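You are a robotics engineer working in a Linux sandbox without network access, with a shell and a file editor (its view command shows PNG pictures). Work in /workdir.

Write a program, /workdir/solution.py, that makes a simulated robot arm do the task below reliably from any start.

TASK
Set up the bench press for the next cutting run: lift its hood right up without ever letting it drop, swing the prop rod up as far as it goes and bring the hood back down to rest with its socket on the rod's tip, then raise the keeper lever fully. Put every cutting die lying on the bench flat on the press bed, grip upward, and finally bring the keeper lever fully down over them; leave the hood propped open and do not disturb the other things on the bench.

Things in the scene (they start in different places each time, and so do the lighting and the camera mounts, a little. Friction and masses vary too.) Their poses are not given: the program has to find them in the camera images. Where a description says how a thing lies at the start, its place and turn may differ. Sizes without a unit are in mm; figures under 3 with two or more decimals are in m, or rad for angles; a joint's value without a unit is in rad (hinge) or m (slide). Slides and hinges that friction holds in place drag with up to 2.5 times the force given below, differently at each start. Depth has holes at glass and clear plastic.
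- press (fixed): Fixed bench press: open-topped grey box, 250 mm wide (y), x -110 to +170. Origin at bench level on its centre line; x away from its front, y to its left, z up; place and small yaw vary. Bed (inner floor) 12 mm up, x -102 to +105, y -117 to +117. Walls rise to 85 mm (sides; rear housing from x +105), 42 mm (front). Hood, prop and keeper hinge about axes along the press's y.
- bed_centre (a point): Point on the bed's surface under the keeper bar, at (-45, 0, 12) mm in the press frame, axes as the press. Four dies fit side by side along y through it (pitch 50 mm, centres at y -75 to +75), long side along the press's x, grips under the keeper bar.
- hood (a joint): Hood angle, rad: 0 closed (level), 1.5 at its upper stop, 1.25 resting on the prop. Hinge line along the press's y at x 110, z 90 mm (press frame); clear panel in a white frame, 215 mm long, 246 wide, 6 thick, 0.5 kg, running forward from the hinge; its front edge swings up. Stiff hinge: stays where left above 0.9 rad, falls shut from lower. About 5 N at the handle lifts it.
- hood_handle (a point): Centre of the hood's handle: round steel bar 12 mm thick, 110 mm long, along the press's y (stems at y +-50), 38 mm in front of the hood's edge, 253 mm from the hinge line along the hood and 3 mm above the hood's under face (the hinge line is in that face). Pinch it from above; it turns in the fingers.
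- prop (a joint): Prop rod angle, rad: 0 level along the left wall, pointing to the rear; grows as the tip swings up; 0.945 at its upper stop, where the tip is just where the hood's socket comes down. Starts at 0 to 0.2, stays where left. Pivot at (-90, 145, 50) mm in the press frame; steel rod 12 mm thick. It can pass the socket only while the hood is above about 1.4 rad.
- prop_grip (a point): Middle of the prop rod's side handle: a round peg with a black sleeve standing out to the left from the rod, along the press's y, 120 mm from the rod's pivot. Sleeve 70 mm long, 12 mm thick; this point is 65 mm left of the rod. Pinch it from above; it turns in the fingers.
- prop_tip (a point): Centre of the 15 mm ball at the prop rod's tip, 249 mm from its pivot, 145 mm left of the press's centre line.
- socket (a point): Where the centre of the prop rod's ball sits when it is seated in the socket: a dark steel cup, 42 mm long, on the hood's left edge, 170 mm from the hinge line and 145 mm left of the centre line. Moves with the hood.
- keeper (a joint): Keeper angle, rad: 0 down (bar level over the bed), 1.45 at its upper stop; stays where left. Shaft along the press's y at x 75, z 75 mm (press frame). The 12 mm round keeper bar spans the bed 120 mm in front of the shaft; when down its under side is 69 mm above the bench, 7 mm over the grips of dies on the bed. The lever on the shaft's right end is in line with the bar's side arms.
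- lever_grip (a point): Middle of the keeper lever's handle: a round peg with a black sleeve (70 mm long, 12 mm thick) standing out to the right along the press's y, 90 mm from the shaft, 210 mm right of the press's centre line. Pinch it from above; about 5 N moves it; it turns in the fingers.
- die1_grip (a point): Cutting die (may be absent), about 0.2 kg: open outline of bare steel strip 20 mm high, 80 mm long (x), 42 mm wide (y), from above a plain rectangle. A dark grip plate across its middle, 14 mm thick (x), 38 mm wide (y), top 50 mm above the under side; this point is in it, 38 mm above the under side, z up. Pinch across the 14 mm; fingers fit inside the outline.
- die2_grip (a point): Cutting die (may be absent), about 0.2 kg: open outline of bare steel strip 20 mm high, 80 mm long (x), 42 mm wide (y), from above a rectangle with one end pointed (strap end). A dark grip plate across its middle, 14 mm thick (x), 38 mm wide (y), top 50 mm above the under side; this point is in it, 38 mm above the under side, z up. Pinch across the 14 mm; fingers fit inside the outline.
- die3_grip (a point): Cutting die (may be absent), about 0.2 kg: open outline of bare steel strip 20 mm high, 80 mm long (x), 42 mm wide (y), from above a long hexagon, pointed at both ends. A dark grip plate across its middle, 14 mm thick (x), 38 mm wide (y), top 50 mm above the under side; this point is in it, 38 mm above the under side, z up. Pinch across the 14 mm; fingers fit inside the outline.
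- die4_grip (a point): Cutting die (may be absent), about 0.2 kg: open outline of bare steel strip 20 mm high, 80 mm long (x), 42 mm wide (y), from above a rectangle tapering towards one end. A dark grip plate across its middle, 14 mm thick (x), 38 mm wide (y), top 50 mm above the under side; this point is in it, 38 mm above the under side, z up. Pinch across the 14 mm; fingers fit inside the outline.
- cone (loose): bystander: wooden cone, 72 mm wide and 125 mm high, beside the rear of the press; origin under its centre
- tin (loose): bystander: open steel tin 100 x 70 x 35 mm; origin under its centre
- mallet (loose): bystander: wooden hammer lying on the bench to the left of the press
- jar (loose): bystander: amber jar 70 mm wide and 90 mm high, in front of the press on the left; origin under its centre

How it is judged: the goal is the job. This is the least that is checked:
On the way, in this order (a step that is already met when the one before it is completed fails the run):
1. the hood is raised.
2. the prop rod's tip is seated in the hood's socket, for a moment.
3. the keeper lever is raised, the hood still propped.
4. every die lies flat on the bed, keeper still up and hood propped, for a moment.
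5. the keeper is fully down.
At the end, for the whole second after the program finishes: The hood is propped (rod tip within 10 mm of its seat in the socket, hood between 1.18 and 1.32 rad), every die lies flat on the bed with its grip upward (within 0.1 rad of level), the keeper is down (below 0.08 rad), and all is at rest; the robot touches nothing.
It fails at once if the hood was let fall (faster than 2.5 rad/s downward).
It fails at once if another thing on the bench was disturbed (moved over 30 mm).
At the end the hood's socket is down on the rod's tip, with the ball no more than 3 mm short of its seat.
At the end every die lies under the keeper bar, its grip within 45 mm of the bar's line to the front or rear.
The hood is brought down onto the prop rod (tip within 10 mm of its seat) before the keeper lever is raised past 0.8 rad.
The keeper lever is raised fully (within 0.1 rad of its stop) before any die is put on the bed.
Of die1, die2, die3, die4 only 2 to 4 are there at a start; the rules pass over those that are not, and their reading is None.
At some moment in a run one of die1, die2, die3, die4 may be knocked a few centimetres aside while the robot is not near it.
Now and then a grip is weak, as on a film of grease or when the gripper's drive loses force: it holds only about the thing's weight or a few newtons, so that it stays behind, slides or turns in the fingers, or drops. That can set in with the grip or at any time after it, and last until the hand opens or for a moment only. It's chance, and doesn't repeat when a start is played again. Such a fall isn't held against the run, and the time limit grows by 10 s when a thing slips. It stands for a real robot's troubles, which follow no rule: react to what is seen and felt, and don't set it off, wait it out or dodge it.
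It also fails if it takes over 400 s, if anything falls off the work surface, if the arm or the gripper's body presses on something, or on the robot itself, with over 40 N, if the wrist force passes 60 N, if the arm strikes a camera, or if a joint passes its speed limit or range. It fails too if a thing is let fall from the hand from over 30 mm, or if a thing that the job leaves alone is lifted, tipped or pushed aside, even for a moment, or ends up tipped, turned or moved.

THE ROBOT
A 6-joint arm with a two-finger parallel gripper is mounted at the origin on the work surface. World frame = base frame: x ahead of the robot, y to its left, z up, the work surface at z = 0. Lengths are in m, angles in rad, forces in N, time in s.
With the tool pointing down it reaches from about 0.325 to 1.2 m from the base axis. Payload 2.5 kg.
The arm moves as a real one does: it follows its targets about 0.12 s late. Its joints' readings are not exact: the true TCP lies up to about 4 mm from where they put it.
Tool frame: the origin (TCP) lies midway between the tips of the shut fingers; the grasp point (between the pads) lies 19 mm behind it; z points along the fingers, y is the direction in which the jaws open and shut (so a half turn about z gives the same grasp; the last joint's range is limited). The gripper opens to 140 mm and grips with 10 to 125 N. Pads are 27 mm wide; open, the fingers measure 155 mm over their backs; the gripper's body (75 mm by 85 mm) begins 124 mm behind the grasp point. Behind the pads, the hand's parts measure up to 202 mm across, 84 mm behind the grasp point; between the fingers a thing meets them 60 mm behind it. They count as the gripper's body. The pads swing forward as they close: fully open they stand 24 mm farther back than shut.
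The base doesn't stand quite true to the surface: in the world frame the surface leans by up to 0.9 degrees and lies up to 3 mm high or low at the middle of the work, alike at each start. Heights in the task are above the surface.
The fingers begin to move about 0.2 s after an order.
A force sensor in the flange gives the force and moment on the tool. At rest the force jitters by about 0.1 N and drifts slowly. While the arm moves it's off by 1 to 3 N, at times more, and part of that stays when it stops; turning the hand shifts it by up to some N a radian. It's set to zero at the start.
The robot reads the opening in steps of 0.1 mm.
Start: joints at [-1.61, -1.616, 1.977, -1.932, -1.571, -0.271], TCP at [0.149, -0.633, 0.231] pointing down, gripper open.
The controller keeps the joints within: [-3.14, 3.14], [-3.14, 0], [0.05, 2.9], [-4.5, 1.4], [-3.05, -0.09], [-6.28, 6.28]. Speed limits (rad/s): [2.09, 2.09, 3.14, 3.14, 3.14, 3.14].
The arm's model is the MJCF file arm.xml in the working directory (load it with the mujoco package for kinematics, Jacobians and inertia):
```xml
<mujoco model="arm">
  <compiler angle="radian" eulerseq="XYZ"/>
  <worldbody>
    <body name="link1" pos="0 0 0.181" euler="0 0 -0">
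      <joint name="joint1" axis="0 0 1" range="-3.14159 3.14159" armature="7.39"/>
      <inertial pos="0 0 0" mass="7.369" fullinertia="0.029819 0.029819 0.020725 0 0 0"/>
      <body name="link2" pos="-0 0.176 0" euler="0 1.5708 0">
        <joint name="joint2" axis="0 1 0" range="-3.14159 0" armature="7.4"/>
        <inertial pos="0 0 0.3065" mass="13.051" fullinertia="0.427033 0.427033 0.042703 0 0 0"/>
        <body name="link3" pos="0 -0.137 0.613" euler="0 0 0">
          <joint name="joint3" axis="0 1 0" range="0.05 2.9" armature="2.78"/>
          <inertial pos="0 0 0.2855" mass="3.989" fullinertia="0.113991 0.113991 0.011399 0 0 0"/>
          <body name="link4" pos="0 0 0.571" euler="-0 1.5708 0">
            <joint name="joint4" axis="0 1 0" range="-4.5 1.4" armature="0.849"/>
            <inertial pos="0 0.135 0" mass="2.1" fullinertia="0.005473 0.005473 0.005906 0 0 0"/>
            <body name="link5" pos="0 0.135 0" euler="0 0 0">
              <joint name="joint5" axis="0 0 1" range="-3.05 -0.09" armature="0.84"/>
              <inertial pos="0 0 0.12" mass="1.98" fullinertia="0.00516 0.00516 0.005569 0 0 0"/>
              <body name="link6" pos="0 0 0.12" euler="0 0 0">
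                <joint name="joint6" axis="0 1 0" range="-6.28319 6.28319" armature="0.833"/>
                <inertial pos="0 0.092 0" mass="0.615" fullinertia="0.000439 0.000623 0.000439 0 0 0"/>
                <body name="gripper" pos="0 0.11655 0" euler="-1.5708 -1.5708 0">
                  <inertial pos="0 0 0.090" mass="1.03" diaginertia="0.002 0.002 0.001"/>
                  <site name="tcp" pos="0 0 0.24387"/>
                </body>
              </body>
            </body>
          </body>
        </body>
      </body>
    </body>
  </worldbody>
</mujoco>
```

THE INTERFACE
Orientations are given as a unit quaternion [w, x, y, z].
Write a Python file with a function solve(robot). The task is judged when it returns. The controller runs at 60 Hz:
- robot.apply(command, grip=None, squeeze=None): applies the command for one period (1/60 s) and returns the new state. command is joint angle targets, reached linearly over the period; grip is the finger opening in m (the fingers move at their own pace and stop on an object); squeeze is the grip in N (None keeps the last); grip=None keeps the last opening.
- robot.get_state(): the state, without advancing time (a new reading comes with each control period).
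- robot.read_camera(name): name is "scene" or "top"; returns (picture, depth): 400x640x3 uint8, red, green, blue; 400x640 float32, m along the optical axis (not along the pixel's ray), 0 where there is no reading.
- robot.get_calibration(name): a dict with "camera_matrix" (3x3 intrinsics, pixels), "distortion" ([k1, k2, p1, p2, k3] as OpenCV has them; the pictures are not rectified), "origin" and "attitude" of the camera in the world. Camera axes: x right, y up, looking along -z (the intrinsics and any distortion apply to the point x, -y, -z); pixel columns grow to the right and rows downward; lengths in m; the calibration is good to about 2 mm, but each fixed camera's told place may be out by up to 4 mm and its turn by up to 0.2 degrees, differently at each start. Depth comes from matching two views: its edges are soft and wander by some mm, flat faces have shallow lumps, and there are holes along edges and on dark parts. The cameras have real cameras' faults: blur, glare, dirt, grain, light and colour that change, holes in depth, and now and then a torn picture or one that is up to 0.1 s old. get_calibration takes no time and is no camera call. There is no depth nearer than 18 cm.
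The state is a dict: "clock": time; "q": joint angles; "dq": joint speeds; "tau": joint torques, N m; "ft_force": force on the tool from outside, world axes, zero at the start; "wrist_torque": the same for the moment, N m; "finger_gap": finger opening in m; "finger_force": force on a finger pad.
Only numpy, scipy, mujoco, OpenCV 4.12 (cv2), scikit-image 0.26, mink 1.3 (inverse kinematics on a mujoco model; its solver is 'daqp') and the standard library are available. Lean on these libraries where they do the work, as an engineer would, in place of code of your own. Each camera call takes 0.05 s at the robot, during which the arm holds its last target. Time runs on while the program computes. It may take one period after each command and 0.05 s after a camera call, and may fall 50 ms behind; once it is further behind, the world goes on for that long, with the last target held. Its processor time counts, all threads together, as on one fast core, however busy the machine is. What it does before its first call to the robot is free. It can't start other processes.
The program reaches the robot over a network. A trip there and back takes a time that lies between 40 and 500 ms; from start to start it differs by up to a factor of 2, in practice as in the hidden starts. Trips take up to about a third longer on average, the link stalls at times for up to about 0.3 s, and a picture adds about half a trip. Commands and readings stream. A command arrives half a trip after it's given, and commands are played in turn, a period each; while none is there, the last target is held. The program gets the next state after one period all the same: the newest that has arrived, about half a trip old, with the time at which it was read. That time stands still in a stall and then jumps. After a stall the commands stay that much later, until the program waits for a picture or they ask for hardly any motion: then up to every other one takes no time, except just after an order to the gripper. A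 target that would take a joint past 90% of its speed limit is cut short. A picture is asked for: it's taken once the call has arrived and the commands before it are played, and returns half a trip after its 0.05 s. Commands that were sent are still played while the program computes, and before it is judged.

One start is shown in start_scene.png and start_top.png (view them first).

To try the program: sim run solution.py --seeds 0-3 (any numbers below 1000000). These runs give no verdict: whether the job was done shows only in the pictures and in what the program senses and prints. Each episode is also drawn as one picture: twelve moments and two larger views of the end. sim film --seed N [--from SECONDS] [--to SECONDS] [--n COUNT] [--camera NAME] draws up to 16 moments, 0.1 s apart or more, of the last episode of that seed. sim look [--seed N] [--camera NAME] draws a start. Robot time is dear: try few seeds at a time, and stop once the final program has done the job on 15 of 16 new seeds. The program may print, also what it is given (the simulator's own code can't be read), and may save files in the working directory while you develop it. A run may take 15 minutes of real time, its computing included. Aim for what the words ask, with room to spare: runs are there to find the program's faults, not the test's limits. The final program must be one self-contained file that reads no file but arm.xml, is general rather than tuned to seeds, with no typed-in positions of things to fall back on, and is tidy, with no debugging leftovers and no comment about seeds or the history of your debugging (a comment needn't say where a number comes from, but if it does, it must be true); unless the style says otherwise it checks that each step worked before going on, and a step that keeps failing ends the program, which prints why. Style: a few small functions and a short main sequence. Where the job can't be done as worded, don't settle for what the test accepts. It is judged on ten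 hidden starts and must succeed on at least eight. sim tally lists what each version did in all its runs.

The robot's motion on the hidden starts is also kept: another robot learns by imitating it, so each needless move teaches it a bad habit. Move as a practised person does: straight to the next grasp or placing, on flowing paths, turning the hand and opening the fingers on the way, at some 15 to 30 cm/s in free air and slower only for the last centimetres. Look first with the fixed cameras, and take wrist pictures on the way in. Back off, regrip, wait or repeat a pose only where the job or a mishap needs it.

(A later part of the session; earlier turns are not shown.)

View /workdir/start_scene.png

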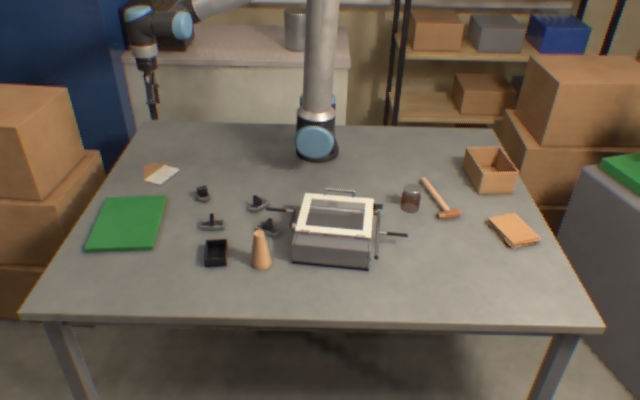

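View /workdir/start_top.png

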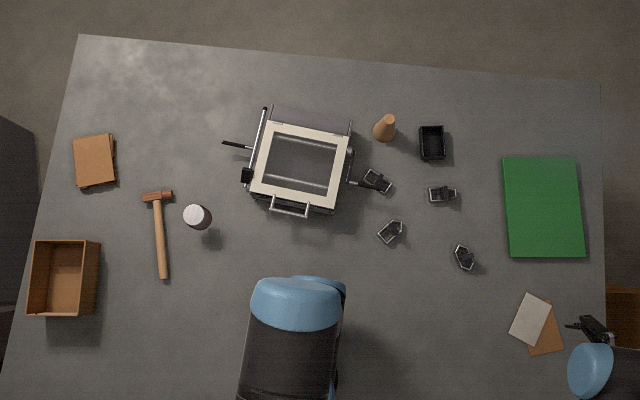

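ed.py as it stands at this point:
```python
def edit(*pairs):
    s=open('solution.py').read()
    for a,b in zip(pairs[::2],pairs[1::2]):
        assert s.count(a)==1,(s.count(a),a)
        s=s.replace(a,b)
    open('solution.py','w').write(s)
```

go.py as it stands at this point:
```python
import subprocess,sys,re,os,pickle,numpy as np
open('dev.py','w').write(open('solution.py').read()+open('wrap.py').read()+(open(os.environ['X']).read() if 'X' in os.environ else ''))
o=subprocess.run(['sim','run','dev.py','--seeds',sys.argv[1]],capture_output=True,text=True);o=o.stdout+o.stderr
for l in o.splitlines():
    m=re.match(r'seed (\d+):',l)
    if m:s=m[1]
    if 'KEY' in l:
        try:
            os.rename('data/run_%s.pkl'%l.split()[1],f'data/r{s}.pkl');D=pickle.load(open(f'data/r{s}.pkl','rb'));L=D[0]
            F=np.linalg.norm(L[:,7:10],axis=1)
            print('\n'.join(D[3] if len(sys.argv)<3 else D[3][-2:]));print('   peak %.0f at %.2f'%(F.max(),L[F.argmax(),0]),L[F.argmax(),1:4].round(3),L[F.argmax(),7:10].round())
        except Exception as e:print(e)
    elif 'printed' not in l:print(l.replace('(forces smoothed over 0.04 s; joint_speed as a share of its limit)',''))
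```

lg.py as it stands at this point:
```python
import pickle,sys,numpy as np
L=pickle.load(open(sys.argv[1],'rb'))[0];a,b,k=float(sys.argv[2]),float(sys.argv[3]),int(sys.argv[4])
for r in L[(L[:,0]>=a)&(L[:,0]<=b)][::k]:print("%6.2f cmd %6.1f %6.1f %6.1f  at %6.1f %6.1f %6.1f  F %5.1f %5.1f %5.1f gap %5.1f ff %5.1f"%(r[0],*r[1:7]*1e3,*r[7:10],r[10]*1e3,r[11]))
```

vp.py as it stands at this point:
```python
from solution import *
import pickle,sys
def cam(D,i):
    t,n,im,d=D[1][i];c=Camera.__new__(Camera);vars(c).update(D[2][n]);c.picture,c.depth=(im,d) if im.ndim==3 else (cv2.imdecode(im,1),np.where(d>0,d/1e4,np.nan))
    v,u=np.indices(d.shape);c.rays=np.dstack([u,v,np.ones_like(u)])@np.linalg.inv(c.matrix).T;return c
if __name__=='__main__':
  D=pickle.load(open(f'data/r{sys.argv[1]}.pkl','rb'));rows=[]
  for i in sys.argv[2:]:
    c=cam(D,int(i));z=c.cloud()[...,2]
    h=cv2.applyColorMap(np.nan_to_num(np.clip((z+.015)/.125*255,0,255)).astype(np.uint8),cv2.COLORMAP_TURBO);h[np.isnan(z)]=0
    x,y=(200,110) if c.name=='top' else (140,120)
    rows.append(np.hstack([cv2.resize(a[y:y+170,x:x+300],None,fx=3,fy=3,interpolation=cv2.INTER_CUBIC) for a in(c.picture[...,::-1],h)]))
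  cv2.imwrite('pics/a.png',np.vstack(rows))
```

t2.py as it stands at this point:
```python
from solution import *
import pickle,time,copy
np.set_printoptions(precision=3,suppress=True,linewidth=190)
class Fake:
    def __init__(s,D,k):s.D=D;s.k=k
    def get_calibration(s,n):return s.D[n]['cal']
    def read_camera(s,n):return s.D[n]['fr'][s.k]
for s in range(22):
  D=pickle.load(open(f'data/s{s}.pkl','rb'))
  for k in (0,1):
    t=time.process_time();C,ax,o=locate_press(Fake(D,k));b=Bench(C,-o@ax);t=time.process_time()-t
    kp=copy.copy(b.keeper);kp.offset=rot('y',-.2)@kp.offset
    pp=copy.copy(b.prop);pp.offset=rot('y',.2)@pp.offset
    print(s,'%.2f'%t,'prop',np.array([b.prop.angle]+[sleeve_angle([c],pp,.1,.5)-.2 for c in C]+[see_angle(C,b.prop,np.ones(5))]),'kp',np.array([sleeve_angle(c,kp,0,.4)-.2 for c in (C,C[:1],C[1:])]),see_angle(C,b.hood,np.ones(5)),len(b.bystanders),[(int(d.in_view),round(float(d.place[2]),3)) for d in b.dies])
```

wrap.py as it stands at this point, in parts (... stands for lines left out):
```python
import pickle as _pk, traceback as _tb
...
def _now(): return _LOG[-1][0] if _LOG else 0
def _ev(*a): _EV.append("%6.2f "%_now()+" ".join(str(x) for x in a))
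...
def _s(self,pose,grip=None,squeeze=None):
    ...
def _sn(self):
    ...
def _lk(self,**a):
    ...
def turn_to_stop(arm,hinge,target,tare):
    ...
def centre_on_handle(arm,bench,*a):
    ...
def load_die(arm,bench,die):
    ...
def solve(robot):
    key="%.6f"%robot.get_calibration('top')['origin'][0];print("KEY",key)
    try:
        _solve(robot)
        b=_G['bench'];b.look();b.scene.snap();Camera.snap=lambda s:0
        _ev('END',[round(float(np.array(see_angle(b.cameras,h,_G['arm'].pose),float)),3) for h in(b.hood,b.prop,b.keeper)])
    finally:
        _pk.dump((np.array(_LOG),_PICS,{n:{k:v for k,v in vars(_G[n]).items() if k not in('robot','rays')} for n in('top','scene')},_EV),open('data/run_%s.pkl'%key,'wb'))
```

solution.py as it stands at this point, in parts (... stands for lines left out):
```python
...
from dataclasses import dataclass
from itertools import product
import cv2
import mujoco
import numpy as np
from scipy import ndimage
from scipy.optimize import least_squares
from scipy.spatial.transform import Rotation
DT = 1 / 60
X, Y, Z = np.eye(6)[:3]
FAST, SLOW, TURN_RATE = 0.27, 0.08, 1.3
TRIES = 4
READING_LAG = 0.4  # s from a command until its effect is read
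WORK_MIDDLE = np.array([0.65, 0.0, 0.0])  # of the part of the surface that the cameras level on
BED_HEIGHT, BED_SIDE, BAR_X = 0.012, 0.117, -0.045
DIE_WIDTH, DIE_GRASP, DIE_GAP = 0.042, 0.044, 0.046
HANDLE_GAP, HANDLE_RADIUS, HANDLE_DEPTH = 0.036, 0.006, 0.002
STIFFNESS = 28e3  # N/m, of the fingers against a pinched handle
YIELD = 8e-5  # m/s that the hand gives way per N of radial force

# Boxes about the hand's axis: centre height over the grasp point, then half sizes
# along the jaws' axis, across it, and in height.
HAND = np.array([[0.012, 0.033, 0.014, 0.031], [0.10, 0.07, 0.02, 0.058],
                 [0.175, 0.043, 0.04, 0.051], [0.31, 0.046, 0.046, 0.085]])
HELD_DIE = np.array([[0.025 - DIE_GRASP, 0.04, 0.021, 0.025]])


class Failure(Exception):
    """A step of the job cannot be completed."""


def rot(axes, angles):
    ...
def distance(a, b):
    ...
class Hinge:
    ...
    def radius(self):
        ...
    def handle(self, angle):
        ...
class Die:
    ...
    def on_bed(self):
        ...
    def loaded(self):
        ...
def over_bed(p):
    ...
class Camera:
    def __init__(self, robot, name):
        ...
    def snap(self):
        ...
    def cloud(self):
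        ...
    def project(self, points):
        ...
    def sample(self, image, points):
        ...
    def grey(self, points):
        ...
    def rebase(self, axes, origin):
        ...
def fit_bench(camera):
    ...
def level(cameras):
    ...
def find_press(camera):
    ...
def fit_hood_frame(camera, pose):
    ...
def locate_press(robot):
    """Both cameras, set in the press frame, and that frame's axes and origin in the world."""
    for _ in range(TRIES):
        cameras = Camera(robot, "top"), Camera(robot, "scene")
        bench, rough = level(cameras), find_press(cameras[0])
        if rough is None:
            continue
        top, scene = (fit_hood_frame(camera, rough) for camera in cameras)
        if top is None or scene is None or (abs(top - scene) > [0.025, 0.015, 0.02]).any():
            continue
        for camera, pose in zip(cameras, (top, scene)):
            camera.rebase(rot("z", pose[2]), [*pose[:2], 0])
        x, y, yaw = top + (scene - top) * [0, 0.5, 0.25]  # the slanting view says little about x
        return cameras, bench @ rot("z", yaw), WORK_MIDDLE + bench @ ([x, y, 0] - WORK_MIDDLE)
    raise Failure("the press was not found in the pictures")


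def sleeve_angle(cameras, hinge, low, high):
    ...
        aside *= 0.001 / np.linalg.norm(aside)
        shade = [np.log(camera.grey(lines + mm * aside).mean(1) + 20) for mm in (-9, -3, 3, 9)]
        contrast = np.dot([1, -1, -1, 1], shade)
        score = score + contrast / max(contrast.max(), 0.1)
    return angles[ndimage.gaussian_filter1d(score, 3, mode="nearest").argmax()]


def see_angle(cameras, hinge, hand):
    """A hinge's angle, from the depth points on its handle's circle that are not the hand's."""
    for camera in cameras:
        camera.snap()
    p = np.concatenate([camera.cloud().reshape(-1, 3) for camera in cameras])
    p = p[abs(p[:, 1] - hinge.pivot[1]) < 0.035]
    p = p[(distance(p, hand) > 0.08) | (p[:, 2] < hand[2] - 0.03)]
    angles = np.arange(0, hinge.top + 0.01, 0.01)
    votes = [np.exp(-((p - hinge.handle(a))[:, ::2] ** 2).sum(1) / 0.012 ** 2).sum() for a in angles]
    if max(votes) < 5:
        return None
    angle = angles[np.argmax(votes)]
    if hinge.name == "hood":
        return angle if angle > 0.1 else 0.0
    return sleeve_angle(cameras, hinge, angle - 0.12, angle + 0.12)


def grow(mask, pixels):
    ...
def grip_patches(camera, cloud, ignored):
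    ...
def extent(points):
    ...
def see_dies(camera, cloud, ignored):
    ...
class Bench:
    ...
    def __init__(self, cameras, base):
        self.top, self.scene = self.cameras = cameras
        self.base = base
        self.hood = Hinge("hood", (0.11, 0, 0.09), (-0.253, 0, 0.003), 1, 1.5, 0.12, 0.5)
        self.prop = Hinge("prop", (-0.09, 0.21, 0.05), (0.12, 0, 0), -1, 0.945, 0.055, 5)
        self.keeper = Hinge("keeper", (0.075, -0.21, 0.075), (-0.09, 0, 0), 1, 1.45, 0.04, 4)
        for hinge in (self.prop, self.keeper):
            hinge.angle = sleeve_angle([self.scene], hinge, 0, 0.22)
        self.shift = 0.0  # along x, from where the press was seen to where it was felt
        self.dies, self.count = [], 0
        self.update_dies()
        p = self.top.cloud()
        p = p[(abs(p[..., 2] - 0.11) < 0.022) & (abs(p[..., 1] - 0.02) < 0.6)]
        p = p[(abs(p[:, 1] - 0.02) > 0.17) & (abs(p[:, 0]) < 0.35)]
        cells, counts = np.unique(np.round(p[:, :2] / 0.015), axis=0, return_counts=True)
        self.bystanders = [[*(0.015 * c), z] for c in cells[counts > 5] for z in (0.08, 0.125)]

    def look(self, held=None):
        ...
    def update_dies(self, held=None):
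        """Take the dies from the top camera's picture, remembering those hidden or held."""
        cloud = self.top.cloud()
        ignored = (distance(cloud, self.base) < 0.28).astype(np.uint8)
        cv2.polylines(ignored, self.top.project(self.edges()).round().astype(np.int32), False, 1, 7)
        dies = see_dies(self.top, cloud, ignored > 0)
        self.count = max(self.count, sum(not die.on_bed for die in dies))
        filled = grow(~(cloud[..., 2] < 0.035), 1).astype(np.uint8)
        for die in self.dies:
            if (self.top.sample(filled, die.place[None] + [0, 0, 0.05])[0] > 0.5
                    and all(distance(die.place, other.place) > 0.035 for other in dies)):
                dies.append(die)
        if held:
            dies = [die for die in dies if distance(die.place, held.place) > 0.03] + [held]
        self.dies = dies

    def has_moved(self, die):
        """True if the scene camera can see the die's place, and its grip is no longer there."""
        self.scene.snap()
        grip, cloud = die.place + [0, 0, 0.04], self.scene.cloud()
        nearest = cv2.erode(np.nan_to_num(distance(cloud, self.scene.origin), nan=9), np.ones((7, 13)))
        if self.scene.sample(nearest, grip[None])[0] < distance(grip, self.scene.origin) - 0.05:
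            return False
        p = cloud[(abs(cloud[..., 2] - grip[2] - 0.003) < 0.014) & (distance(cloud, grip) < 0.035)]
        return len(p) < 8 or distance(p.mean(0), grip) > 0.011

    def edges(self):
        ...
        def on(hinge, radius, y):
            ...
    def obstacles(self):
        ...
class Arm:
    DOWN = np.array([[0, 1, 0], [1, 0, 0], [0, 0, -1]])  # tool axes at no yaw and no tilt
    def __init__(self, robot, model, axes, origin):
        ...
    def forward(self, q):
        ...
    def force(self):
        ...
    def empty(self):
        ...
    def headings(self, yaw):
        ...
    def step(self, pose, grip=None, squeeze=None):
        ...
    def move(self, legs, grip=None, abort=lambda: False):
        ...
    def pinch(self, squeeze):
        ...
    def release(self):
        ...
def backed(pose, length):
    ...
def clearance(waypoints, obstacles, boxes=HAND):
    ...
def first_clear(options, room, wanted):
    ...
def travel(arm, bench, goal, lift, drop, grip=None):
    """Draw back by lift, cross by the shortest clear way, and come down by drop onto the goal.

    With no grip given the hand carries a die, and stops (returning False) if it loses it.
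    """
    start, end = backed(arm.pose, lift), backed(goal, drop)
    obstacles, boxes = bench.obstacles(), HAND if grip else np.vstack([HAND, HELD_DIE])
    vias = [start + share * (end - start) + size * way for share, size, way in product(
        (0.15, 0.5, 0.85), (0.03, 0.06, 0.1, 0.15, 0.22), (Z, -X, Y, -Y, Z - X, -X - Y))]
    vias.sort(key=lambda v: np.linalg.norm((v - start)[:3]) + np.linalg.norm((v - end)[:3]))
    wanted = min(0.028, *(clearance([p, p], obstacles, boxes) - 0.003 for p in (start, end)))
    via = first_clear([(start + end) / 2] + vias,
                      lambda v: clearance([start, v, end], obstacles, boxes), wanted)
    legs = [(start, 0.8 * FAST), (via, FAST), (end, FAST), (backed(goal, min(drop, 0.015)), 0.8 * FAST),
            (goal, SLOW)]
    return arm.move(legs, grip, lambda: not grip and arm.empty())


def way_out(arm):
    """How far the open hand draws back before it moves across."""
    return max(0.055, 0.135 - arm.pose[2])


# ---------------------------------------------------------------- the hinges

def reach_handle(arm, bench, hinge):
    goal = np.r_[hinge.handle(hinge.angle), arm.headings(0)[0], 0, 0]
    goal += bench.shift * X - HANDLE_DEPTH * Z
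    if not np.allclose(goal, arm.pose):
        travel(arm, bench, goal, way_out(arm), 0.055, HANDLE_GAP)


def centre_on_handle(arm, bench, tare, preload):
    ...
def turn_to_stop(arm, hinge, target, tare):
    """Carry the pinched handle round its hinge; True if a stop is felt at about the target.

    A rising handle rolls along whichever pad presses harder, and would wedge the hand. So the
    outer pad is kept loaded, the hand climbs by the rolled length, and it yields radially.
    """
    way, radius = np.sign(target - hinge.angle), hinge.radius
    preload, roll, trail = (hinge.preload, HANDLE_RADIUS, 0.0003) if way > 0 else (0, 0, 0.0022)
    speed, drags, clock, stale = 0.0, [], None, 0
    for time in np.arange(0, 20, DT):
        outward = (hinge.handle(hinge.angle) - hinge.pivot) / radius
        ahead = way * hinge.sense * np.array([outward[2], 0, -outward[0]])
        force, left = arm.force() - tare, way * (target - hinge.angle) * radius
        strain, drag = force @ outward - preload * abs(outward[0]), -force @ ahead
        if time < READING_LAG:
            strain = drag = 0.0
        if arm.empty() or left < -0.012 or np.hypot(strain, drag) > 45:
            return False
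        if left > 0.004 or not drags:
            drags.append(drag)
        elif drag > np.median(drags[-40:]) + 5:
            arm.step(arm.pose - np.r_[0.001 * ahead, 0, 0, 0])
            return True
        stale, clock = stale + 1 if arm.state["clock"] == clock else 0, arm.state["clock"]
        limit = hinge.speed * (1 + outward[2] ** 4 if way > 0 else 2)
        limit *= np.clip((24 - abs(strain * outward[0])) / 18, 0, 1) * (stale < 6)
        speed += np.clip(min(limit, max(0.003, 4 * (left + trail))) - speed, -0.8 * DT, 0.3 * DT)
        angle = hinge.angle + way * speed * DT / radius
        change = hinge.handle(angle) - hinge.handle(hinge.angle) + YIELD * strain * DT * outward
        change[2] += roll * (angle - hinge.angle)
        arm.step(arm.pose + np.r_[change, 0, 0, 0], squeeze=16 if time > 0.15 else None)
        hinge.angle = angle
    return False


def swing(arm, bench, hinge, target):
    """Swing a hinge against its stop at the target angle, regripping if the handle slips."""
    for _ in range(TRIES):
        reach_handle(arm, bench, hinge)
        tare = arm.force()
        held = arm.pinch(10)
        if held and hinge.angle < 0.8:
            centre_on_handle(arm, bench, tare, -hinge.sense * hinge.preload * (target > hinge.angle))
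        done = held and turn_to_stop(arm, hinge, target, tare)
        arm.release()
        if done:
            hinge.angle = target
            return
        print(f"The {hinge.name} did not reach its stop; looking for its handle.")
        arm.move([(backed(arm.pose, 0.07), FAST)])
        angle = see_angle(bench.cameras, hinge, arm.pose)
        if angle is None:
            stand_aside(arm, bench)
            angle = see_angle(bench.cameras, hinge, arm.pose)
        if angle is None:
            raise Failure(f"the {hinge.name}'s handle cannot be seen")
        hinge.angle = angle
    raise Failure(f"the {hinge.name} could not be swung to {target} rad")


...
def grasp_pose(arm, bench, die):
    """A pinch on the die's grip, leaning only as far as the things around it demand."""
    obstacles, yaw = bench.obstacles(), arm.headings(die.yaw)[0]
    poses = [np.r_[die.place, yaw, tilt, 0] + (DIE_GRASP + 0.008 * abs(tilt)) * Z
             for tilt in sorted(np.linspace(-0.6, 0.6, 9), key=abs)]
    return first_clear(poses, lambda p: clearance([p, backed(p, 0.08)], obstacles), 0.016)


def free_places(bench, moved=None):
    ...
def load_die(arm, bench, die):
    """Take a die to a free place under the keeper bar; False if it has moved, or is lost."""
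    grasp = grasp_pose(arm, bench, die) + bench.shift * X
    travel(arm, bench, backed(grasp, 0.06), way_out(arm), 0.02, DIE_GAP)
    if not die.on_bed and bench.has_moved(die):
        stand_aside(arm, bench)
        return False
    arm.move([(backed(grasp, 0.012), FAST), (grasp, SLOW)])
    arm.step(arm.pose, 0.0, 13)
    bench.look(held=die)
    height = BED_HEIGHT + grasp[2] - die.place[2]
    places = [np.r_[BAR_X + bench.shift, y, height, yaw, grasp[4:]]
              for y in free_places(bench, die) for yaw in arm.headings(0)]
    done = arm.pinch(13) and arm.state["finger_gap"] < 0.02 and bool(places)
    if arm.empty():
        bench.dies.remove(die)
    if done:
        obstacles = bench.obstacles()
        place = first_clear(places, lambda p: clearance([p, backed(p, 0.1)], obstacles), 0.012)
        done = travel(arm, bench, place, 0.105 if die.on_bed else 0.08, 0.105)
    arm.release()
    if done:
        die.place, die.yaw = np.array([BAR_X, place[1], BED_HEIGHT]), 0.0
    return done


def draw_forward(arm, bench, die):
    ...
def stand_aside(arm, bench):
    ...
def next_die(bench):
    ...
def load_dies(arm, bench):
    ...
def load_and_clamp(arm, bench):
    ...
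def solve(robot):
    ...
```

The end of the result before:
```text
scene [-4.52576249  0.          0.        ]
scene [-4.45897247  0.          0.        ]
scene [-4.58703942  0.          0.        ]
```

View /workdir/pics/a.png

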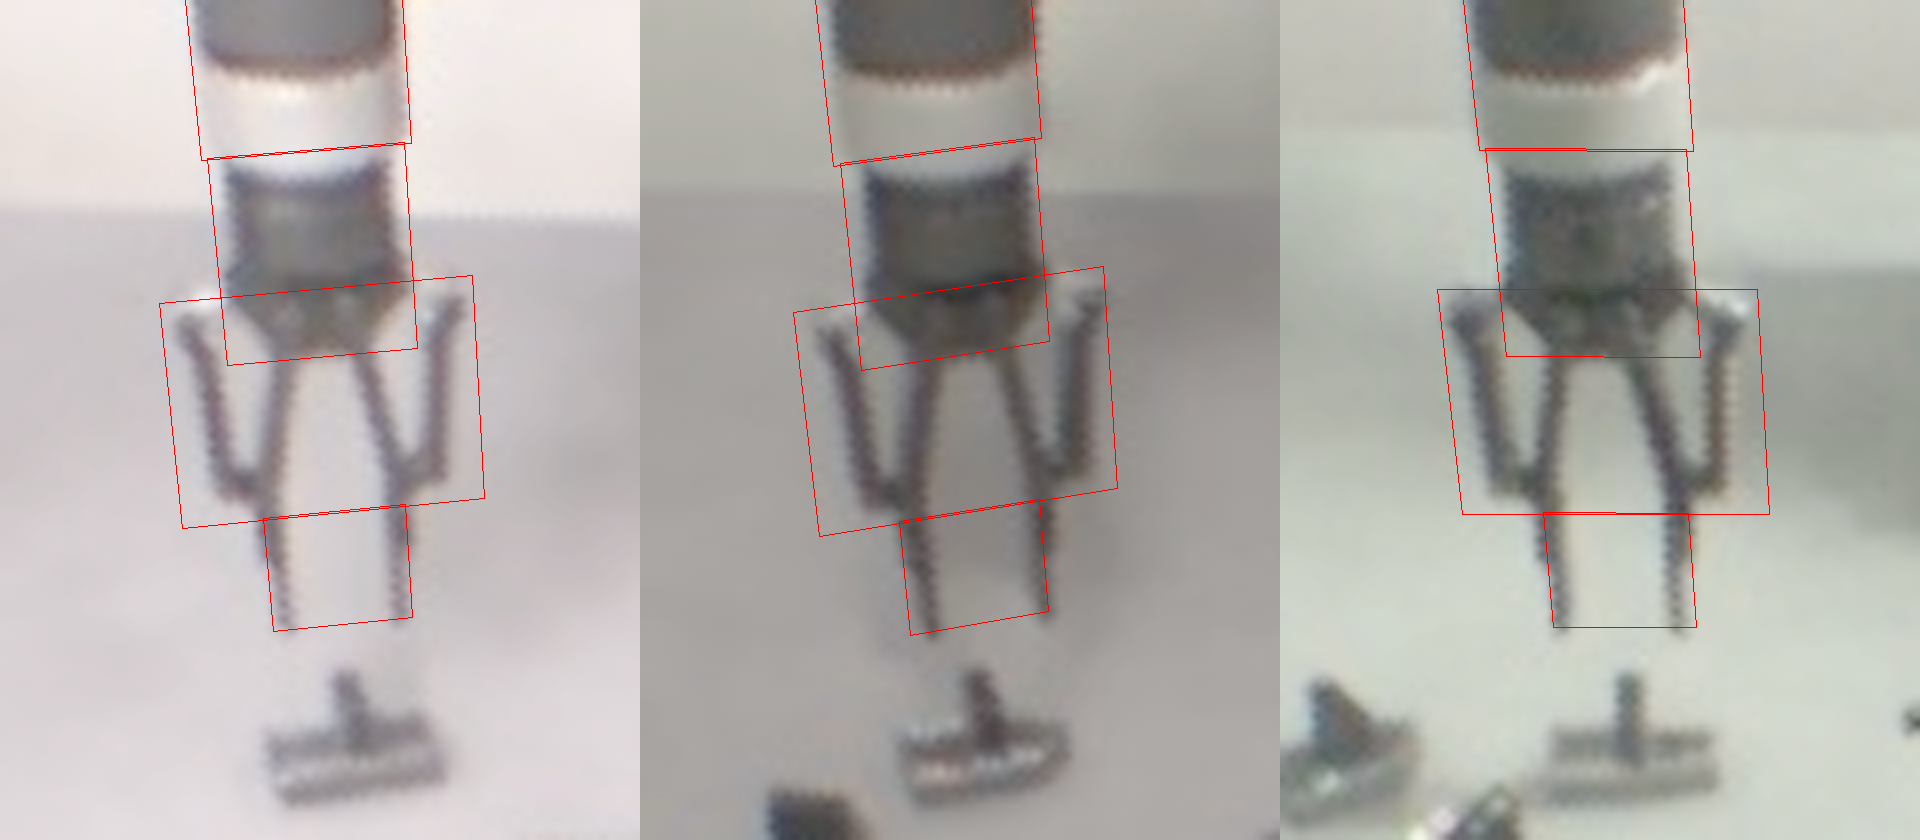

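```bash
cd /workdir; python - <<'E'
from ed import edit
s=open('solution.py').read()
def between(a,b): return s[s.index(a):s.index(b)]
edit(between("HAND = np.array","HELD_DIE ="),'''HAND = np.array([[0.013, 0.033, 0.014, 0.032],
                 [0.073, 0.057, 0.02, 0.027],
                 [0.128, 0.067, 0.02, 0.028],
                 [0.175, 0.043, 0.04, 0.051],
                 [0.31, 0.046, 0.046, 0.085]])
''',
between("        p = self.top.cloud()\n","    def look("),'''        self.bystanders = self.see_bystanders()

    def see_bystanders(self):
        """Points on the things beside the press that are tall enough to meet the hand."""
        p = self.top.cloud()[~self.press_pixels()]
        p = p[(abs(p - [0, 0.02, 0.11]) < [0.35, 0.6, 0.022]).all(1) & (abs(p[:, 1] - 0.02) > 0.155)]
        cells, counts = np.unique(np.round(p[:, :2] / 0.012), axis=0, return_counts=True)
        return [[*(0.012 * cell), z] for cell in cells[counts > 4] for z in (0.08, 0.125)]

    def press_pixels(self):
        """Where the top camera sees the press's edges, whose blurred depth can look like a grip."""
        lines = self.top.project(self.edges()).round().astype(np.int32)
        return cv2.polylines(np.zeros(self.top.depth.shape, np.uint8), lines, False, 1, 7) > 0

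''',
between("        ignored = (distance(cloud","        self.count = max"),'''        dies = see_dies(self.top, cloud, self.press_pixels() | (distance(cloud, self.base) < 0.28))
''',
"    wanted = min(0.028, *(clearance([p, p], obstacles, boxes) - 0.003 for p in (start, end)))\n",
"    at_ends = min(clearance([p, p], obstacles, boxes) for p in (start, end))\n    wanted = np.clip(at_ends - 0.003, 0.002, 0.028)\n",
between("def way_out(arm):","# ---------------------------------------------------------------- the hinges"),'''def way_out(arm, bench):
    """How far the open hand draws back, off a handle or from low down, before it moves across."""
    at_handle = any(np.linalg.norm(hinge.handle(hinge.angle) - arm.pose[:3]) < 0.04
                    for hinge in (bench.hood, bench.prop, bench.keeper))
    return max(0.055 * at_handle, 0.135 - arm.pose[2])


''',
"or np.hypot(strain, drag) > 45:","or drag > 35:",
"""        arm.release()
        if done:
            hinge.angle = target
""","""        if hinge is bench.hood and held and 0 < hinge.angle < 1 and not arm.empty():
            turn_to_stop(arm, hinge, 0.0, tare)  # let go this low, the hood would fall
        arm.release()
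        if done:
            hinge.angle = target
""",
"(0, 0, 0.0022)","(0, 0, 0.0028)")
s=open('solution.py').read().replace("way_out(arm),","way_out(arm, bench),");open('solution.py','w').write(s)
E
cat > t6.py <<'E'
exec(open('t2.py').read().split('for s in')[0])
import solution as S
rng=np.random.default_rng(0);model=mujoco.MjModel.from_xml_path('arm.xml')
class Rb:
    def __init__(s):s.q=np.array([-1.61,-1.616,1.977,-1.932,-1.571,-.271]);s.Q=[]
    def get_state(s):return dict(q=s.q,finger_gap=.013)
    def apply(s,q,g,f):s.q=q;s.Q.append(q);return s.get_state()
P=[];st=Arm.step
def step(s,p,*a,**k):P.append(p);st(s,p,*a,**k)
Arm.step=step;n=0;V=0;lo=np.full(6,9.);hi=-lo
for s in range(22):
  D=pickle.load(open(f'data/s{s}.pkl','rb'));C,ax,o=locate_press(Fake(D,0));b=Bench(C,-o@ax);r=Rb();a=Arm(r,model,ax,o);out=[]
  def chk(bx=HAND,f=lambda p:True):
    c=min(clearance([p,p],b.obstacles(),bx) for p in P[::3] if f(p));P.clear();return round(c*1e3)
  for h,t in((b.hood,1.5),(b.prop,.945),(b.hood,1.25),(b.keeper,1.45)):
    p0=a.pose;reach_handle(a,b,h);out.append(chk(f=lambda p:min(distance(p,p0),distance(p,a.pose))>.008))
    a.move([(np.r_[h.handle(x),a.pose[3:]],.5) for x in np.linspace(h.angle,t,6)]);h.angle=t
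    out.append(min(99,round(1e3*clearance(P[::5],np.array(b.bystanders)))));P.clear()
  print(s,out)
  ds=b.dies;cone=np.array(b.bystanders);cone=cone[cone[:,1]<0].mean(0)
  for d in ds+[Die(np.array([rng.uniform(-.15,.16),rng.uniform(-.35,-.175),0]),rng.uniform(0,3.14)) for _ in range(3)]:
    if distance(d.place,cone)<.07:continue
    n+=1
    try:
      g=grasp_pose(a,b,d);p0=a.pose;travel(a,b,backed(g,.06),way_out(a,b),.02,.046);a.move([(g,.3)]);c1=chk(f=lambda p:distance(p,p0)>.008)
      pl=[np.r_[BAR_X,y,.056,w,g[4:]] for y in(.083,.028,-.028,-.083)[rng.integers(2):] for w in a.headings(0)]
      p=first_clear(pl,lambda p:clearance([p,backed(p,.1)],b.obstacles()),.012);travel(a,b,p,.08,.105);c2=chk(np.vstack([HAND,HELD_DIE]))
      if min(c1,c2)<10:print('   tight',d in ds,d.place,round(d.yaw,2),'tilt',g[4].round(2),p[1],c1,c2)
    except Failure as e:print('   FAIL',d in ds,d.place,d.yaw,cone);a.move([(np.r_[-.045,0,.056,a.headings(0)[0],0,0],.27)]);P.clear()
  Q=np.array(r.Q);V=np.maximum(V,abs(np.diff(Q,axis=0)).max(0)*60);lo=np.minimum(lo,Q.min(0));hi=np.maximum(hi,Q.max(0))
print(n,V,lo,hi)
E
python t6.py
```

```text
0 [28, 99, 26, 99, 28, 99, 28, 99]
1 [30, 99, 26, 99, 28, 99, 27, 28]
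2 [30, 99, 26, 99, 28, 99, 27, 99]
3 [32, 99, 26, 55, 28, 99, 27, 64]
   FAIL False [ 0.126 -0.187  0.   ] 1.1234769176664805 [ 0.164 -0.259  0.103]
4 [28, 99, 24, 3, 28, 99, 27, 99]
5 [28, 99, 26, 99, 28, 99, 27, 99]
6 [28, 99, 27, 99, 28, 99, 27, 99]
   tight False [-0.013 -0.183  0.   ] 1.57 tilt 0.0 0.083 6 6
7 [30, 99, 26, 99, 28, 99, 28, 99]
   FAIL False [ 0.07  -0.187  0.   ] 0.3608884685020423 [ 0.253 -0.368  0.103]
   FAIL False [ 0.076 -0.188  0.   ] 3.0392882363633897 [ 0.253 -0.368  0.103]
8 [30, 99, 26, 99, 28, 99, 27, 36]
9 [28, 99, 26, 99, 28, 99, 27, 99]
10 [30, 99, 26, 99, 28, 99, 27, 99]
   tight False [-0.017 -0.181  0.   ] 1.77 tilt -0.3 0.083 8 8
11 [32, 99, 26, 99, 28, 99, 28, 99]
   tight False [ 0.044 -0.182  0.   ] 1.16 tilt 0.3 0.028 2 2
12 [30, 99, 26, 99, 28, 99, 27, 99]
13 [31, 99, 26, 99, 28, 99, 27, 99]
14 [28, 99, 26, 99, 28, 99, 27, 67]
   FAIL False [ 0.123 -0.208  0.   ] 2.097172733494043 [ 0.116 -0.297  0.103]
15 [28, 99, 26, 99, 28, 99, 27, 99]
   tight False [ 0.082 -0.199  0.   ] 0.78 tilt -0.45 0.028 8 10
16 [30, 99, 26, 99, 28, 99, 27, 99]
   FAIL False [ 0.09  -0.179  0.   ] 1.8521918889277846 [ 0.195 -0.304  0.103]
17 [30, 99, 26, 99, 28, 99, 27, 11]
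18 [28, 99, 27, 99, 28, 99, 27, 99]
19 [32, 99, 26, 99, 28, 99, 27, 99]
20 [30, 99, 26, 99, 28, 99, 27, 23]
21 [28, 99, 26, 99, 28, 99, 28, 99]
132 [0.99  0.714 0.897 1.408 1.231 2.002] [-1.608 -2.381  1.666 -3.11  -2.006 -0.999] [ 0.557 -1.169  2.658 -1.562 -1.014  2.496]
```

```bash
cd /workdir; python - <<'E'
from ed import edit
edit("np.linspace(-0.6, 0.6, 9)","np.linspace(-0.8, 0.8, 11)","obstacles), 0.016)","obstacles), 0.013)",
"""        cells, counts = np.unique(np.round(p[:, :2] / 0.012), axis=0, return_counts=True)
        return [[*(0.012 * cell), z] for cell in cells[counts > 4] for z in (0.08, 0.125)]
""","""        cells, counts = np.unique(np.round(p / 0.014) * 0.014, axis=0, return_counts=True)
        return [[x, y, z] for x, y, top in cells[counts > 3] for z in (0.07, top)]
""","[0, 0.02, 0.11]) < [0.35, 0.6, 0.022]","[0, 0.02, 0.11]) < [0.35, 0.6, 0.035]")
E
python t6.py | grep -vE "99, ..., 99, ..., 99, ..., 99|99, .., 99, .., 99, .., 99"
cat > inj.py <<'E'

_n={'k':0,'d':0};_s1=Arm.step;_t1=turn_to_stop;_cur={}
def turn_to_stop(arm,hinge,target,tare):
    _cur['h']=(hinge,target);r=_t1(arm,hinge,target,tare);_cur.pop('h');return r
_e=Arm.empty;_done=set()
def _emp(self):
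    if 'h' in _cur:
        h,t=_cur['h'];k=(h.name,t)
        if k not in _done and t!=1.25 and abs(h.angle-{'hood':1.15,'prop':.5,'keeper':.55}[h.name])<.02:_done.add(k);return True
    return _e(self)
Arm.empty=_emp
def _s2(self,pose,grip=None,squeeze=None):
    if _n['d']==0 and .0125<self.state['finger_gap']<.015 and self.state['finger_force']>5 and -.27<pose[1]<-.24 and pose[2]>.11 and 'h' not in _cur:_n['d']=1
    if 0<_n['d']<20:_n['d']+=1;grip=.02 if _n['d']<10 else 0
    _s1(self,pose,grip,squeeze)
Arm.step=_s2
E
X=inj.py python go.py 4,20
```

```text
1 [30, 99, 26, 99, 28, 99, 27, 34]
2 [30, 99, 26, 86, 28, 99, 27, 99]
3 [32, 99, 26, 67, 28, 99, 27, 66]
   FAIL False [ 0.126 -0.187  0.   ] 1.1234769176664805 [ 0.161 -0.256  0.087]
4 [28, 99, 21, 2, 28, 99, 27, 99]
   tight False [-0.013 -0.183  0.   ] 1.57 tilt 0.0 0.083 6 6
   tight False [ 0.07  -0.187  0.   ] 0.36 tilt -0.8 0.028 9 1
   tight False [ 0.076 -0.188  0.   ] 3.04 tilt -0.8 0.028 3 3
8 [30, 99, 26, 99, 28, 99, 27, 45]
   FAIL False [ 0.099 -0.188  0.   ] 0.8356490549977987 [ 0.121 -0.265  0.089]
   FAIL True [ 0.126 -0.273  0.   ] 2.470817280412372 [ 0.23  -0.269  0.087]
   FAIL False [ 0.044 -0.182  0.   ] 1.159929850827878 [ 0.22  -0.201  0.087]
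13 [31, 99, 26, 86, 28, 99, 27, 99]
14 [28, 99, 26, 99, 28, 99, 27, 67]
   FAIL False [ 0.123 -0.208  0.   ] 2.097172733494043 [ 0.111 -0.293  0.087]
   tight False [ 0.082 -0.199  0.   ] 0.78 tilt -0.64 0.028 14 7
   tight False [ 0.09  -0.179  0.   ] 1.85 tilt -0.8 0.028 4 -5
17 [30, 99, 26, 99, 28, 99, 27, 14]
   tight False [ 0.133 -0.216  0.   ] 2.87 tilt -0.8 0.028 22 -2
   tight False [ 0.07  -0.269  0.   ] 1.59 tilt 0.32 0.028 2 2
20 [30, 99, 26, 99, 28, 99, 27, 24]
134 [1.017 1.104 0.897 2.193 0.796 1.927] [-1.608 -2.381  1.63  -3.46  -1.876 -0.999] [ 0.557 -1.131  2.771 -1.359 -0.767  2.697]
seed 4: stopped at 10.92 s: the force at the wrist passed 60 N (10.92 s, 0.07 s of it while the program computed)
  peaks : {'wrist_N': 66.58, 'joint_speed': 0.42}
  5.92 shift 3.8
  8.24 turn hood 0.000->1.133 False T 2.3 Fr [-19  -6  -2  -1   4  11  17] max 21 pinch 21
   peak 21 at 5.67 [-0.143  0.     0.091] [21.  2. -4.]
    The hood did not reach its stop; looking for its handle.
seed 20: stopped at 10.09 s: the force at the wrist passed 60 N (10.09 s, 0.08 s of it while the program computed)
  peaks : {'wrist_N': 65.86, 'joint_speed': 0.34}
  5.03 shift -0.3
  7.47 turn hood 0.000->1.134 False T 2.5 Fr [ 4 -3 -1  1  3  3  6  6] max 9 pinch 10
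   peak 10 at 4.76 [-0.143  0.     0.091] [-6.  1.  9.]
    The hood did not reach its stop; looking for its handle.
seed 4 drawn, picture: /workdir/pics/film_47_4.png
seed 20 drawn, picture: /workdir/pics/film_47_20.png
2 run
```

```bash
cd /workdir; python lg.py data/r20.pkl 7.4 11 8; python - <<'E'
from vp import *
np.set_printoptions(precision=3,suppress=True,linewidth=190)
for s in(4,20):
  D=pickle.load(open(f'data/r{s}.pkl','rb'));h=Hinge("hood", (0.11, 0, 0.09), (-0.253, 0, 0.003), 1, 1.5,0,0)
  for i in(2,3):
    p=cam(D,i).cloud().reshape(-1,3);p=p[abs(p[:,1])<.055]
    print([int(np.exp(-((p - h.handle(a))[:, ::2] ** 2).sum(1) / 0.012 ** 2).sum()) for a in np.arange(.9,1.5,.03)])
D=pickle.load(open(f'data/r10.pkl','rb'));C=cam(D,0),cam(D,1);b=Bench(C,C[0].origin-[.23,0,0]);B=np.array(b.bystanders)[1::2];print(B[B[:,1]<0].T)
E
```

```text
  7.40 cmd   -6.5    0.0  319.3  at  -72.4    0.0  268.1  F  -7.5  -0.1   0.8 gap  11.0 ff  16.5
  7.52 cmd    5.4    0.0  325.4  at  -60.0    0.0  280.4  F  -7.8  -0.5   1.6 gap  11.0 ff  16.4
  7.65 cmd    5.4    0.0  325.5  at  -43.4    0.0  294.7  F  -6.2   0.8   1.4 gap  11.0 ff  16.3
  7.80 cmd    5.4    0.0  331.3  at  -21.6    0.0  310.2  F  -5.6   2.1   2.1 gap  11.0 ff  16.1
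  7.94 cmd    5.4    0.0  353.0  at   -0.4    0.0  322.4  F  -1.9   3.1   0.2 gap  11.0 ff  15.6
  8.05 cmd    5.4    0.0  380.7  at    4.2    0.1  324.7  F  -4.3   2.4   1.5 gap  11.0 ff  15.8
  8.20 cmd    5.4    0.0  393.8  at    5.2    0.0  326.7  F   1.7   1.0  -0.7 gap  35.9 ff   0.0
  8.33 cmd    5.4    0.0  395.4  at    5.1    0.0  337.8  F   0.9   0.7  -0.8 gap  36.0 ff   0.0
  9.25 cmd    4.8    0.0  394.7  at    5.4   -0.0  395.4  F   1.3   0.2   0.1 gap  36.0 ff   0.0
  9.43 cmd   -1.5    0.0  386.7  at    5.4   -0.0  395.4  F   1.2   0.3   0.1 gap  36.0 ff   0.0
  9.56 cmd  -14.6    0.0  366.6  at    5.3   -0.0  395.3  F   1.6   0.1   0.3 gap  36.0 ff   0.0
  9.70 cmd  -23.1    0.0  341.2  at    3.4   -0.1  392.9  F   1.9   0.2   2.0 gap  36.0 ff   0.0
  9.83 cmd  -24.4    0.0  319.9  at   -5.0   -0.1  381.4  F   1.4   1.0   2.3 gap  36.0 ff   0.0
  9.96 cmd  -24.4    0.0  307.7  at  -16.2   -0.1  361.3  F   0.7   1.5   1.2 gap  36.0 ff   0.0
[0, 0, 0, 0, 0, 0, 0, 0, 0, 0, 0, 0, 0, 0, 0, 0, 0, 1, 1, 0]
[5, 5, 8, 12, 10, 5, 2, 0, 0, 0, 0, 0, 0, 0, 0, 0, 0, 0, 0, 0]
[0, 0, 0, 0, 0, 0, 0, 0, 0, 0, 0, 0, 0, 0, 0, 0, 0, 0, 0, 0]
[3, 5, 11, 15, 12, 5, 1, 0, 0, 0, 0, 0, 0, 0, 0, 0, 0, 0, 0, 0]
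[[ 0.21   0.21   0.224  0.224  0.224  0.224  0.224  0.224  0.224  0.224  0.224  0.238  0.238  0.238  0.238  0.238  0.238  0.238  0.252  0.252]
 [-0.28  -0.266 -0.28  -0.28  -0.28  -0.28  -0.266 -0.266 -0.266 -0.252 -0.252 -0.28  -0.28  -0.266 -0.266 -0.252 -0.252 -0.252 -0.28  -0.266]
 [ 0.084  0.084  0.084  0.098  0.112  0.126  0.084  0.098  0.112  0.084  0.098  0.112  0.126  0.112  0.126  0.084  0.098  0.112  0.112  0.126]]
```

```bash
cd /workdir; python - <<'E'
from ed import edit
s=open('solution.py').read()
def between(a,b): return s[s.index(a):s.index(b)]
edit("(0.15, 0.5, 0.85), (0.03, 0.06, 0.1, 0.15, 0.22)","(0, 0.2, 0.5, 0.8, 1), (0.03, 0.06, 0.1, 0.15, 0.22)",
between("def see_angle(","def grow("),'''def hood_angle(camera, hood):
    """The hood's angle, from the depth of the outer face of its frame; None if that is hidden."""
    x, y, z = np.moveaxis(camera.cloud() - hood.pivot, -1, 0)
    sides = (abs(abs(y) - 0.108) < 0.008) & (abs(np.hypot(x, z) - 0.16) < 0.045) & (z > -0.01)
    if sides.sum() < 30:
        return None
    angle = np.median(np.arctan2(z, -x)[sides]) - 0.006 / 0.16
    return min(angle, hood.top) if angle > 0.2 else 0.0


def lever_angle(cameras, hinge, hand):
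    """The prop's or keeper's angle, from depth points on its handle's circle; None if hidden."""
    p = np.concatenate([camera.cloud().reshape(-1, 3) for camera in cameras])
    p = p[abs(p[:, 1] - hinge.pivot[1]) < 0.035]
    p = p[(distance(p, hand) > 0.08) | (p[:, 2] < hand[2] - 0.03)]
    angles = np.arange(0, hinge.top + 0.01, 0.01)
    votes = [np.exp(-((p - hinge.handle(a))[:, ::2] ** 2).sum(1) / 0.012 ** 2).sum() for a in angles]
    angle = angles[np.argmax(votes)]
    return sleeve_angle(cameras, hinge, angle - 0.12, angle + 0.12) if max(votes) > 20 else None


''',
"    def has_moved(",'''    def see_angle(self, hinge, hand):
        self.scene.snap()
        if hinge is self.hood:
            return hood_angle(self.scene, hinge)
        self.top.snap()
        return lever_angle((self.top, self.scene), hinge, hand)

    def has_moved(''',
"self.top, self.scene = self.cameras = cameras","self.top, self.scene = cameras",
"def reach_handle(arm, bench, hinge):","def reach_handle(arm, bench, hinge, gap=HANDLE_GAP):",
"0.055, HANDLE_GAP)","0.055, gap)",
"""    for _ in range(TRIES):
        reach_handle(arm, bench, hinge)
""","""    for attempt in range(TRIES):
        reach_handle(arm, bench, hinge, 0.06 if attempt and hinge.angle > 0.3 else HANDLE_GAP)
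""")
s=open('solution.py').read().replace("see_angle(bench.cameras, hinge","bench.see_angle(hinge");open('solution.py','w').write(s)
w=open('wrap.py').read().replace("see_angle(b.cameras,h","b.see_angle(h");open('wrap.py','w').write(w)
E
python t6.py | grep -E "FAIL|tight|^1[0-9][0-9]"; python - <<'E'
from vp import *
h=Hinge("hood", (0.11, 0, 0.09), (-0.253, 0, 0.003), 1, 1.5,0,0)
for s in(4,20,0,1,2,3,10,11,17,30,31,32,33,34,35,40,41,42,43,44):
  D=pickle.load(open(f'data/r{s}.pkl','rb'));print(s,hood_angle(cam(D,1),h),round(hood_angle(cam(D,len(D[1])-1),h),3),end='; ')
E
X=inj.py python go.py 4,20
```

```text
   tight False [ 0.126 -0.187  0.   ] 1.12 tilt -0.16 0.028 0 0
   FAIL False [ 0.042 -0.176  0.   ] 2.979683139304583 [ 0.205 -0.251  0.088]
   tight False [ 0.07  -0.187  0.   ] 0.36 tilt -0.8 0.028 9 0
   tight False [ 0.076 -0.188  0.   ] 3.04 tilt -0.8 0.028 3 3
   tight False [ 0.099 -0.188  0.   ] 0.84 tilt -0.32 0.083 5 5
   tight True [ 0.126 -0.273  0.   ] 2.47 tilt 0.32 0.083 18 1
   tight False [ 0.132 -0.252  0.   ] 1.82 tilt 0.0 0.028 6 6
   tight False [-0.122 -0.178  0.   ] 1.79 tilt -0.16 0.028 15 7
   tight False [ 0.07  -0.269  0.   ] 1.59 tilt 0.32 0.028 6 6
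   tight False [ 0.095 -0.21   0.   ] 1.01 tilt -0.32 0.028 10 9
136 [0.99  0.707 0.897 0.923 0.789 1.836] [-1.608 -2.381  1.66  -2.704 -1.883 -0.999] [ 0.539 -1.131  2.684 -1.309 -0.836  4.802]
4 0.0 1.128; 20 0.0 1.124; 0 0.0 1.242; 1 0.0 1.216; 2 0.0 1.233; 3 0.0 1.218; 10 0.0 1.247; 11 0.0 1.236; 17 0.0 1.249; 30 0.0 1.241; 31 0.0 1.246; 32 0.0 1.223; 33 0.0 1.238; 34 0.0 1.231; 35 0.0 1.255; 40 0.0 1.239; 41 0.0 1.225; 42 0.0 1.227; 43 0.0 1.225; 44 0.0 1.225; seed 4: ran (96.58 s, 0.24 s of it while the program computed)
  peaks : {'wrist_N': 28.44, 'joint_speed': 0.42}
  5.93 shift 3.8
  8.27 turn hood 0.000->1.140 False T 2.4 Fr [-19  -6  -3  -1   4  11  18  15] max 22 pinch 22
 13.54 turn hood 1.131->1.507 True T 2.3 Fr [0 0 4 0 1 1 1] max 12 pinch 6
 18.32 shift 2.5
 19.21 turn prop 0.100->0.486 False T 0.9 Fr [-8  1  1] max 8 pinch 17
 22.87 shift 2.1
 24.77 turn prop 0.490->0.952 True T 1.9 Fr [-2  0  0 -1 -3 -3] max 16 pinch 13
 24.91 look 5 (5 -359 0 8) (11 -495 0 28) (-138 -572 0 -49)
 30.24 turn hood 1.500->1.239 True T 1.6 Fr [ 1  1 -2  4  1] max 10 pinch 4
 33.84 shift 4.9
 35.67 turn keeper 0.000->0.536 False T 1.8 Fr [-20 -20  -5  -7  -8  -8] max 22 pinch 23
 43.09 shift 4.4
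 46.48 turn keeper 0.560->1.489 True T 3.4 Fr [ 9  6 -5  5 20 17  8  5  3  1  9] max 26 pinch 12
 46.62 look 10 (12 -496 0 32) (-136 -572 0 -58) (5 -359 0 8 hid)
 50.20 look 12 (12 -496 0 26) (-136 -572 0 -58 hid) (5 -359 0 8 hid)
 52.92 die [ 0.006 -0.359  0.   ] -> [-0.041 -0.048  0.161 -3.142  0.     0.   ] False Fmax 27 Fend [ 0.8  1.2 -0.8]
 52.92 look 13 (12 -497 0 27) (-137 -573 0 -48)
 57.12 look 15 (-28 -217 0 -2) (-137 -573 0 -48 hid) (12 -497 0 27 hid)
 61.63 die [ 0.013 -0.497  0.   ] -> [-0.041  0.069  0.056 -3.142  0.     0.   ] True Fmax 5 Fend [ 0.5  1.4 -1.2]
 61.63 look 16 (-26 -215 0 -2) (-139 -572 0 -57) (-45 69 12 0 hid)
 65.54 look 18 (-42 70 12 -2) (-138 -573 0 -48) (-26 -215 0 -2 hid)
 68.67 die [-0.026 -0.216  0.   ] -> [-0.041  0.001  0.056 -3.142  0.     0.   ] True Fmax 5 Fend [-0.3  2.4 -2.5]
 68.67 look 19 (-139 -571 0 -47) (-42 70 12 -2 hid) (-45 0 12 0 hid)
 73.81 look 21 (-44 67 12 -3) (-44 -3 12 3) (-139 -571 0 -47 hid)
 78.04 die [-0.139 -0.572  0.   ] -> [-0.041 -0.071  0.056 -3.142  0.     0.   ] True Fmax 9 Fend [ 0.7  0.9 -1.9]
 78.04 look 22 (-44 67 12 -3 hid) (-44 -3 12 3 hid) (-45 -70 12 0 hid)
 80.81 look 23 (-43 69 12 -5) (-43 -2 12 -5) (-45 -71 12 0)
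 83.05 turn keeper 1.450->0.569 False T 1.1 Fr [0 0 1 1] max 10 pinch 6
 90.56 shift 4.4
 92.81 turn keeper 0.594->-0.051 True T 2.2 Fr [ 2  1  3  0 -1 -1  0] max 13 pinch 2
 92.92 look 28 (-43 69 12 -5 hid) (-43 -2 12 -5 hid) (-45 -71 12 0 hid)
 94.16 look 29 (-43 69 12 -5 hid) (-43 -2 12 -5 hid) (-45 -71 12 0 hid)
 94.16 END [1.237, 0.926, nan]
   peak 27 at 46.62 [ 0.071 -0.21   0.169] [-24.   3.  10.]
    The hood did not reach its stop; looking for its handle.
    The prop did not reach its stop; looking for its handle.
    The keeper did not reach its stop; looking for its handle.
    A die moved or slipped; trying again.
    The keeper did not reach its stop; looking for its handle.
    The press is set up with 3 dies.
seed 20: ran (84.87 s, 0.19 s of it while the program computed)
  peaks : {'wrist_N': 27.4, 'joint_speed': 0.54}
  5.02 shift -0.3
  7.45 turn hood 0.000->1.134 False T 2.5 Fr [ 5 -3 -1  1  2  2  5  6] max 9 pinch 10
 12.78 turn hood 1.124->1.506 True T 2.3 Fr [-1  2  1  0  0  0 -1] max 11 pinch 4
 17.38 shift -1.0
 18.32 turn prop 0.076->0.485 False T 1.0 Fr [-5  2  1] max 9 pinch 11
 24.24 shift -1.3
 26.06 turn prop 0.478->0.949 True T 1.8 Fr [ 0  2  0  0 -1 -1] max 14 pinch 3
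 26.18 look 7 (-52 -409 0 -14) (-236 -353 0 77)
 31.38 turn hood 1.500->1.239 True T 1.7 Fr [1 1 0 1 1] max 10 pinch 5
 35.13 shift 0.4
 36.61 turn keeper 0.000->0.535 False T 1.5 Fr [-14   0  -4  -4  -2] max 17 pinch 23
 43.60 shift 0.1
 46.80 turn keeper 0.534->1.485 True T 3.2 Fr [ 4 -2 -2  7 14 10  5  3  2  4] max 18 pinch 7
 46.98 look 12 (-52 -409 0 -14 hid) (-236 -353 0 77 hid)
 50.68 look 14 (-53 -409 0 -20) (-236 -353 0 77 hid)
 53.26 die [-0.236 -0.354  0.   ] -> [-0.115 -0.083  0.151 -2.765  0.     0.   ] False Fmax 23 Fend [-3.6 -0.1  0.7]
 53.26 look 15 (-52 -407 0 -14)
 56.68 look 17 (-190 -232 0 52) (-52 -407 0 -14 hid)
 60.63 die [-0.052 -0.408  0.   ] -> [-0.045  0.046  0.056 -3.142  0.     0.   ] True Fmax 7 Fend [ 1.6  0.3 -1.6]
 60.63 look 18 (-192 -233 0 52) (-45 46 12 0 hid)
 64.46 look 20 (-43 41 12 -2) (-192 -233 0 52 hid)
 67.68 die [-0.192 -0.233  0.   ] -> [-0.045 -0.048  0.056 -3.142  0.     0.   ] True Fmax 19 Fend [ 1.2 -0.2 -0.7]
 67.68 look 21 (-43 41 12 -2 hid) (-45 -48 12 0 hid)
 70.29 look 22 (-45 -52 12 6) (-41 42 12 0)
 72.28 turn keeper 1.450->0.569 False T 1.1 Fr [ 1 -3  5 -1] max 11 pinch 2
 79.08 shift 0.1
 81.48 turn keeper 0.590->-0.049 True T 2.3 Fr [ 1  1  4 -1 -2  0 -1] max 13 pinch 3
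 81.62 look 27 (-45 -52 12 6 hid) (-41 42 12 0 hid)
 82.80 look 28 (-45 -52 12 6 hid) (-41 42 12 0 hid)
 82.80 END [1.23, 0.942, nan]
   peak 23 at 34.88 [-0.016 -0.21   0.073] [23.  2. -4.]
    The hood did not reach its stop; looking for its handle.
    The prop did not reach its stop; looking for its handle.
    The keeper did not reach its stop; looking for its handle.
    A die moved or slipped; trying again.
    The keeper did not reach its stop; looking for its handle.
    The press is set up with 2 dies.
seed 4 drawn, picture: /workdir/pics/film_49_4.png
seed 20 drawn, picture: /workdir/pics/film_49_20.png
2 run
```

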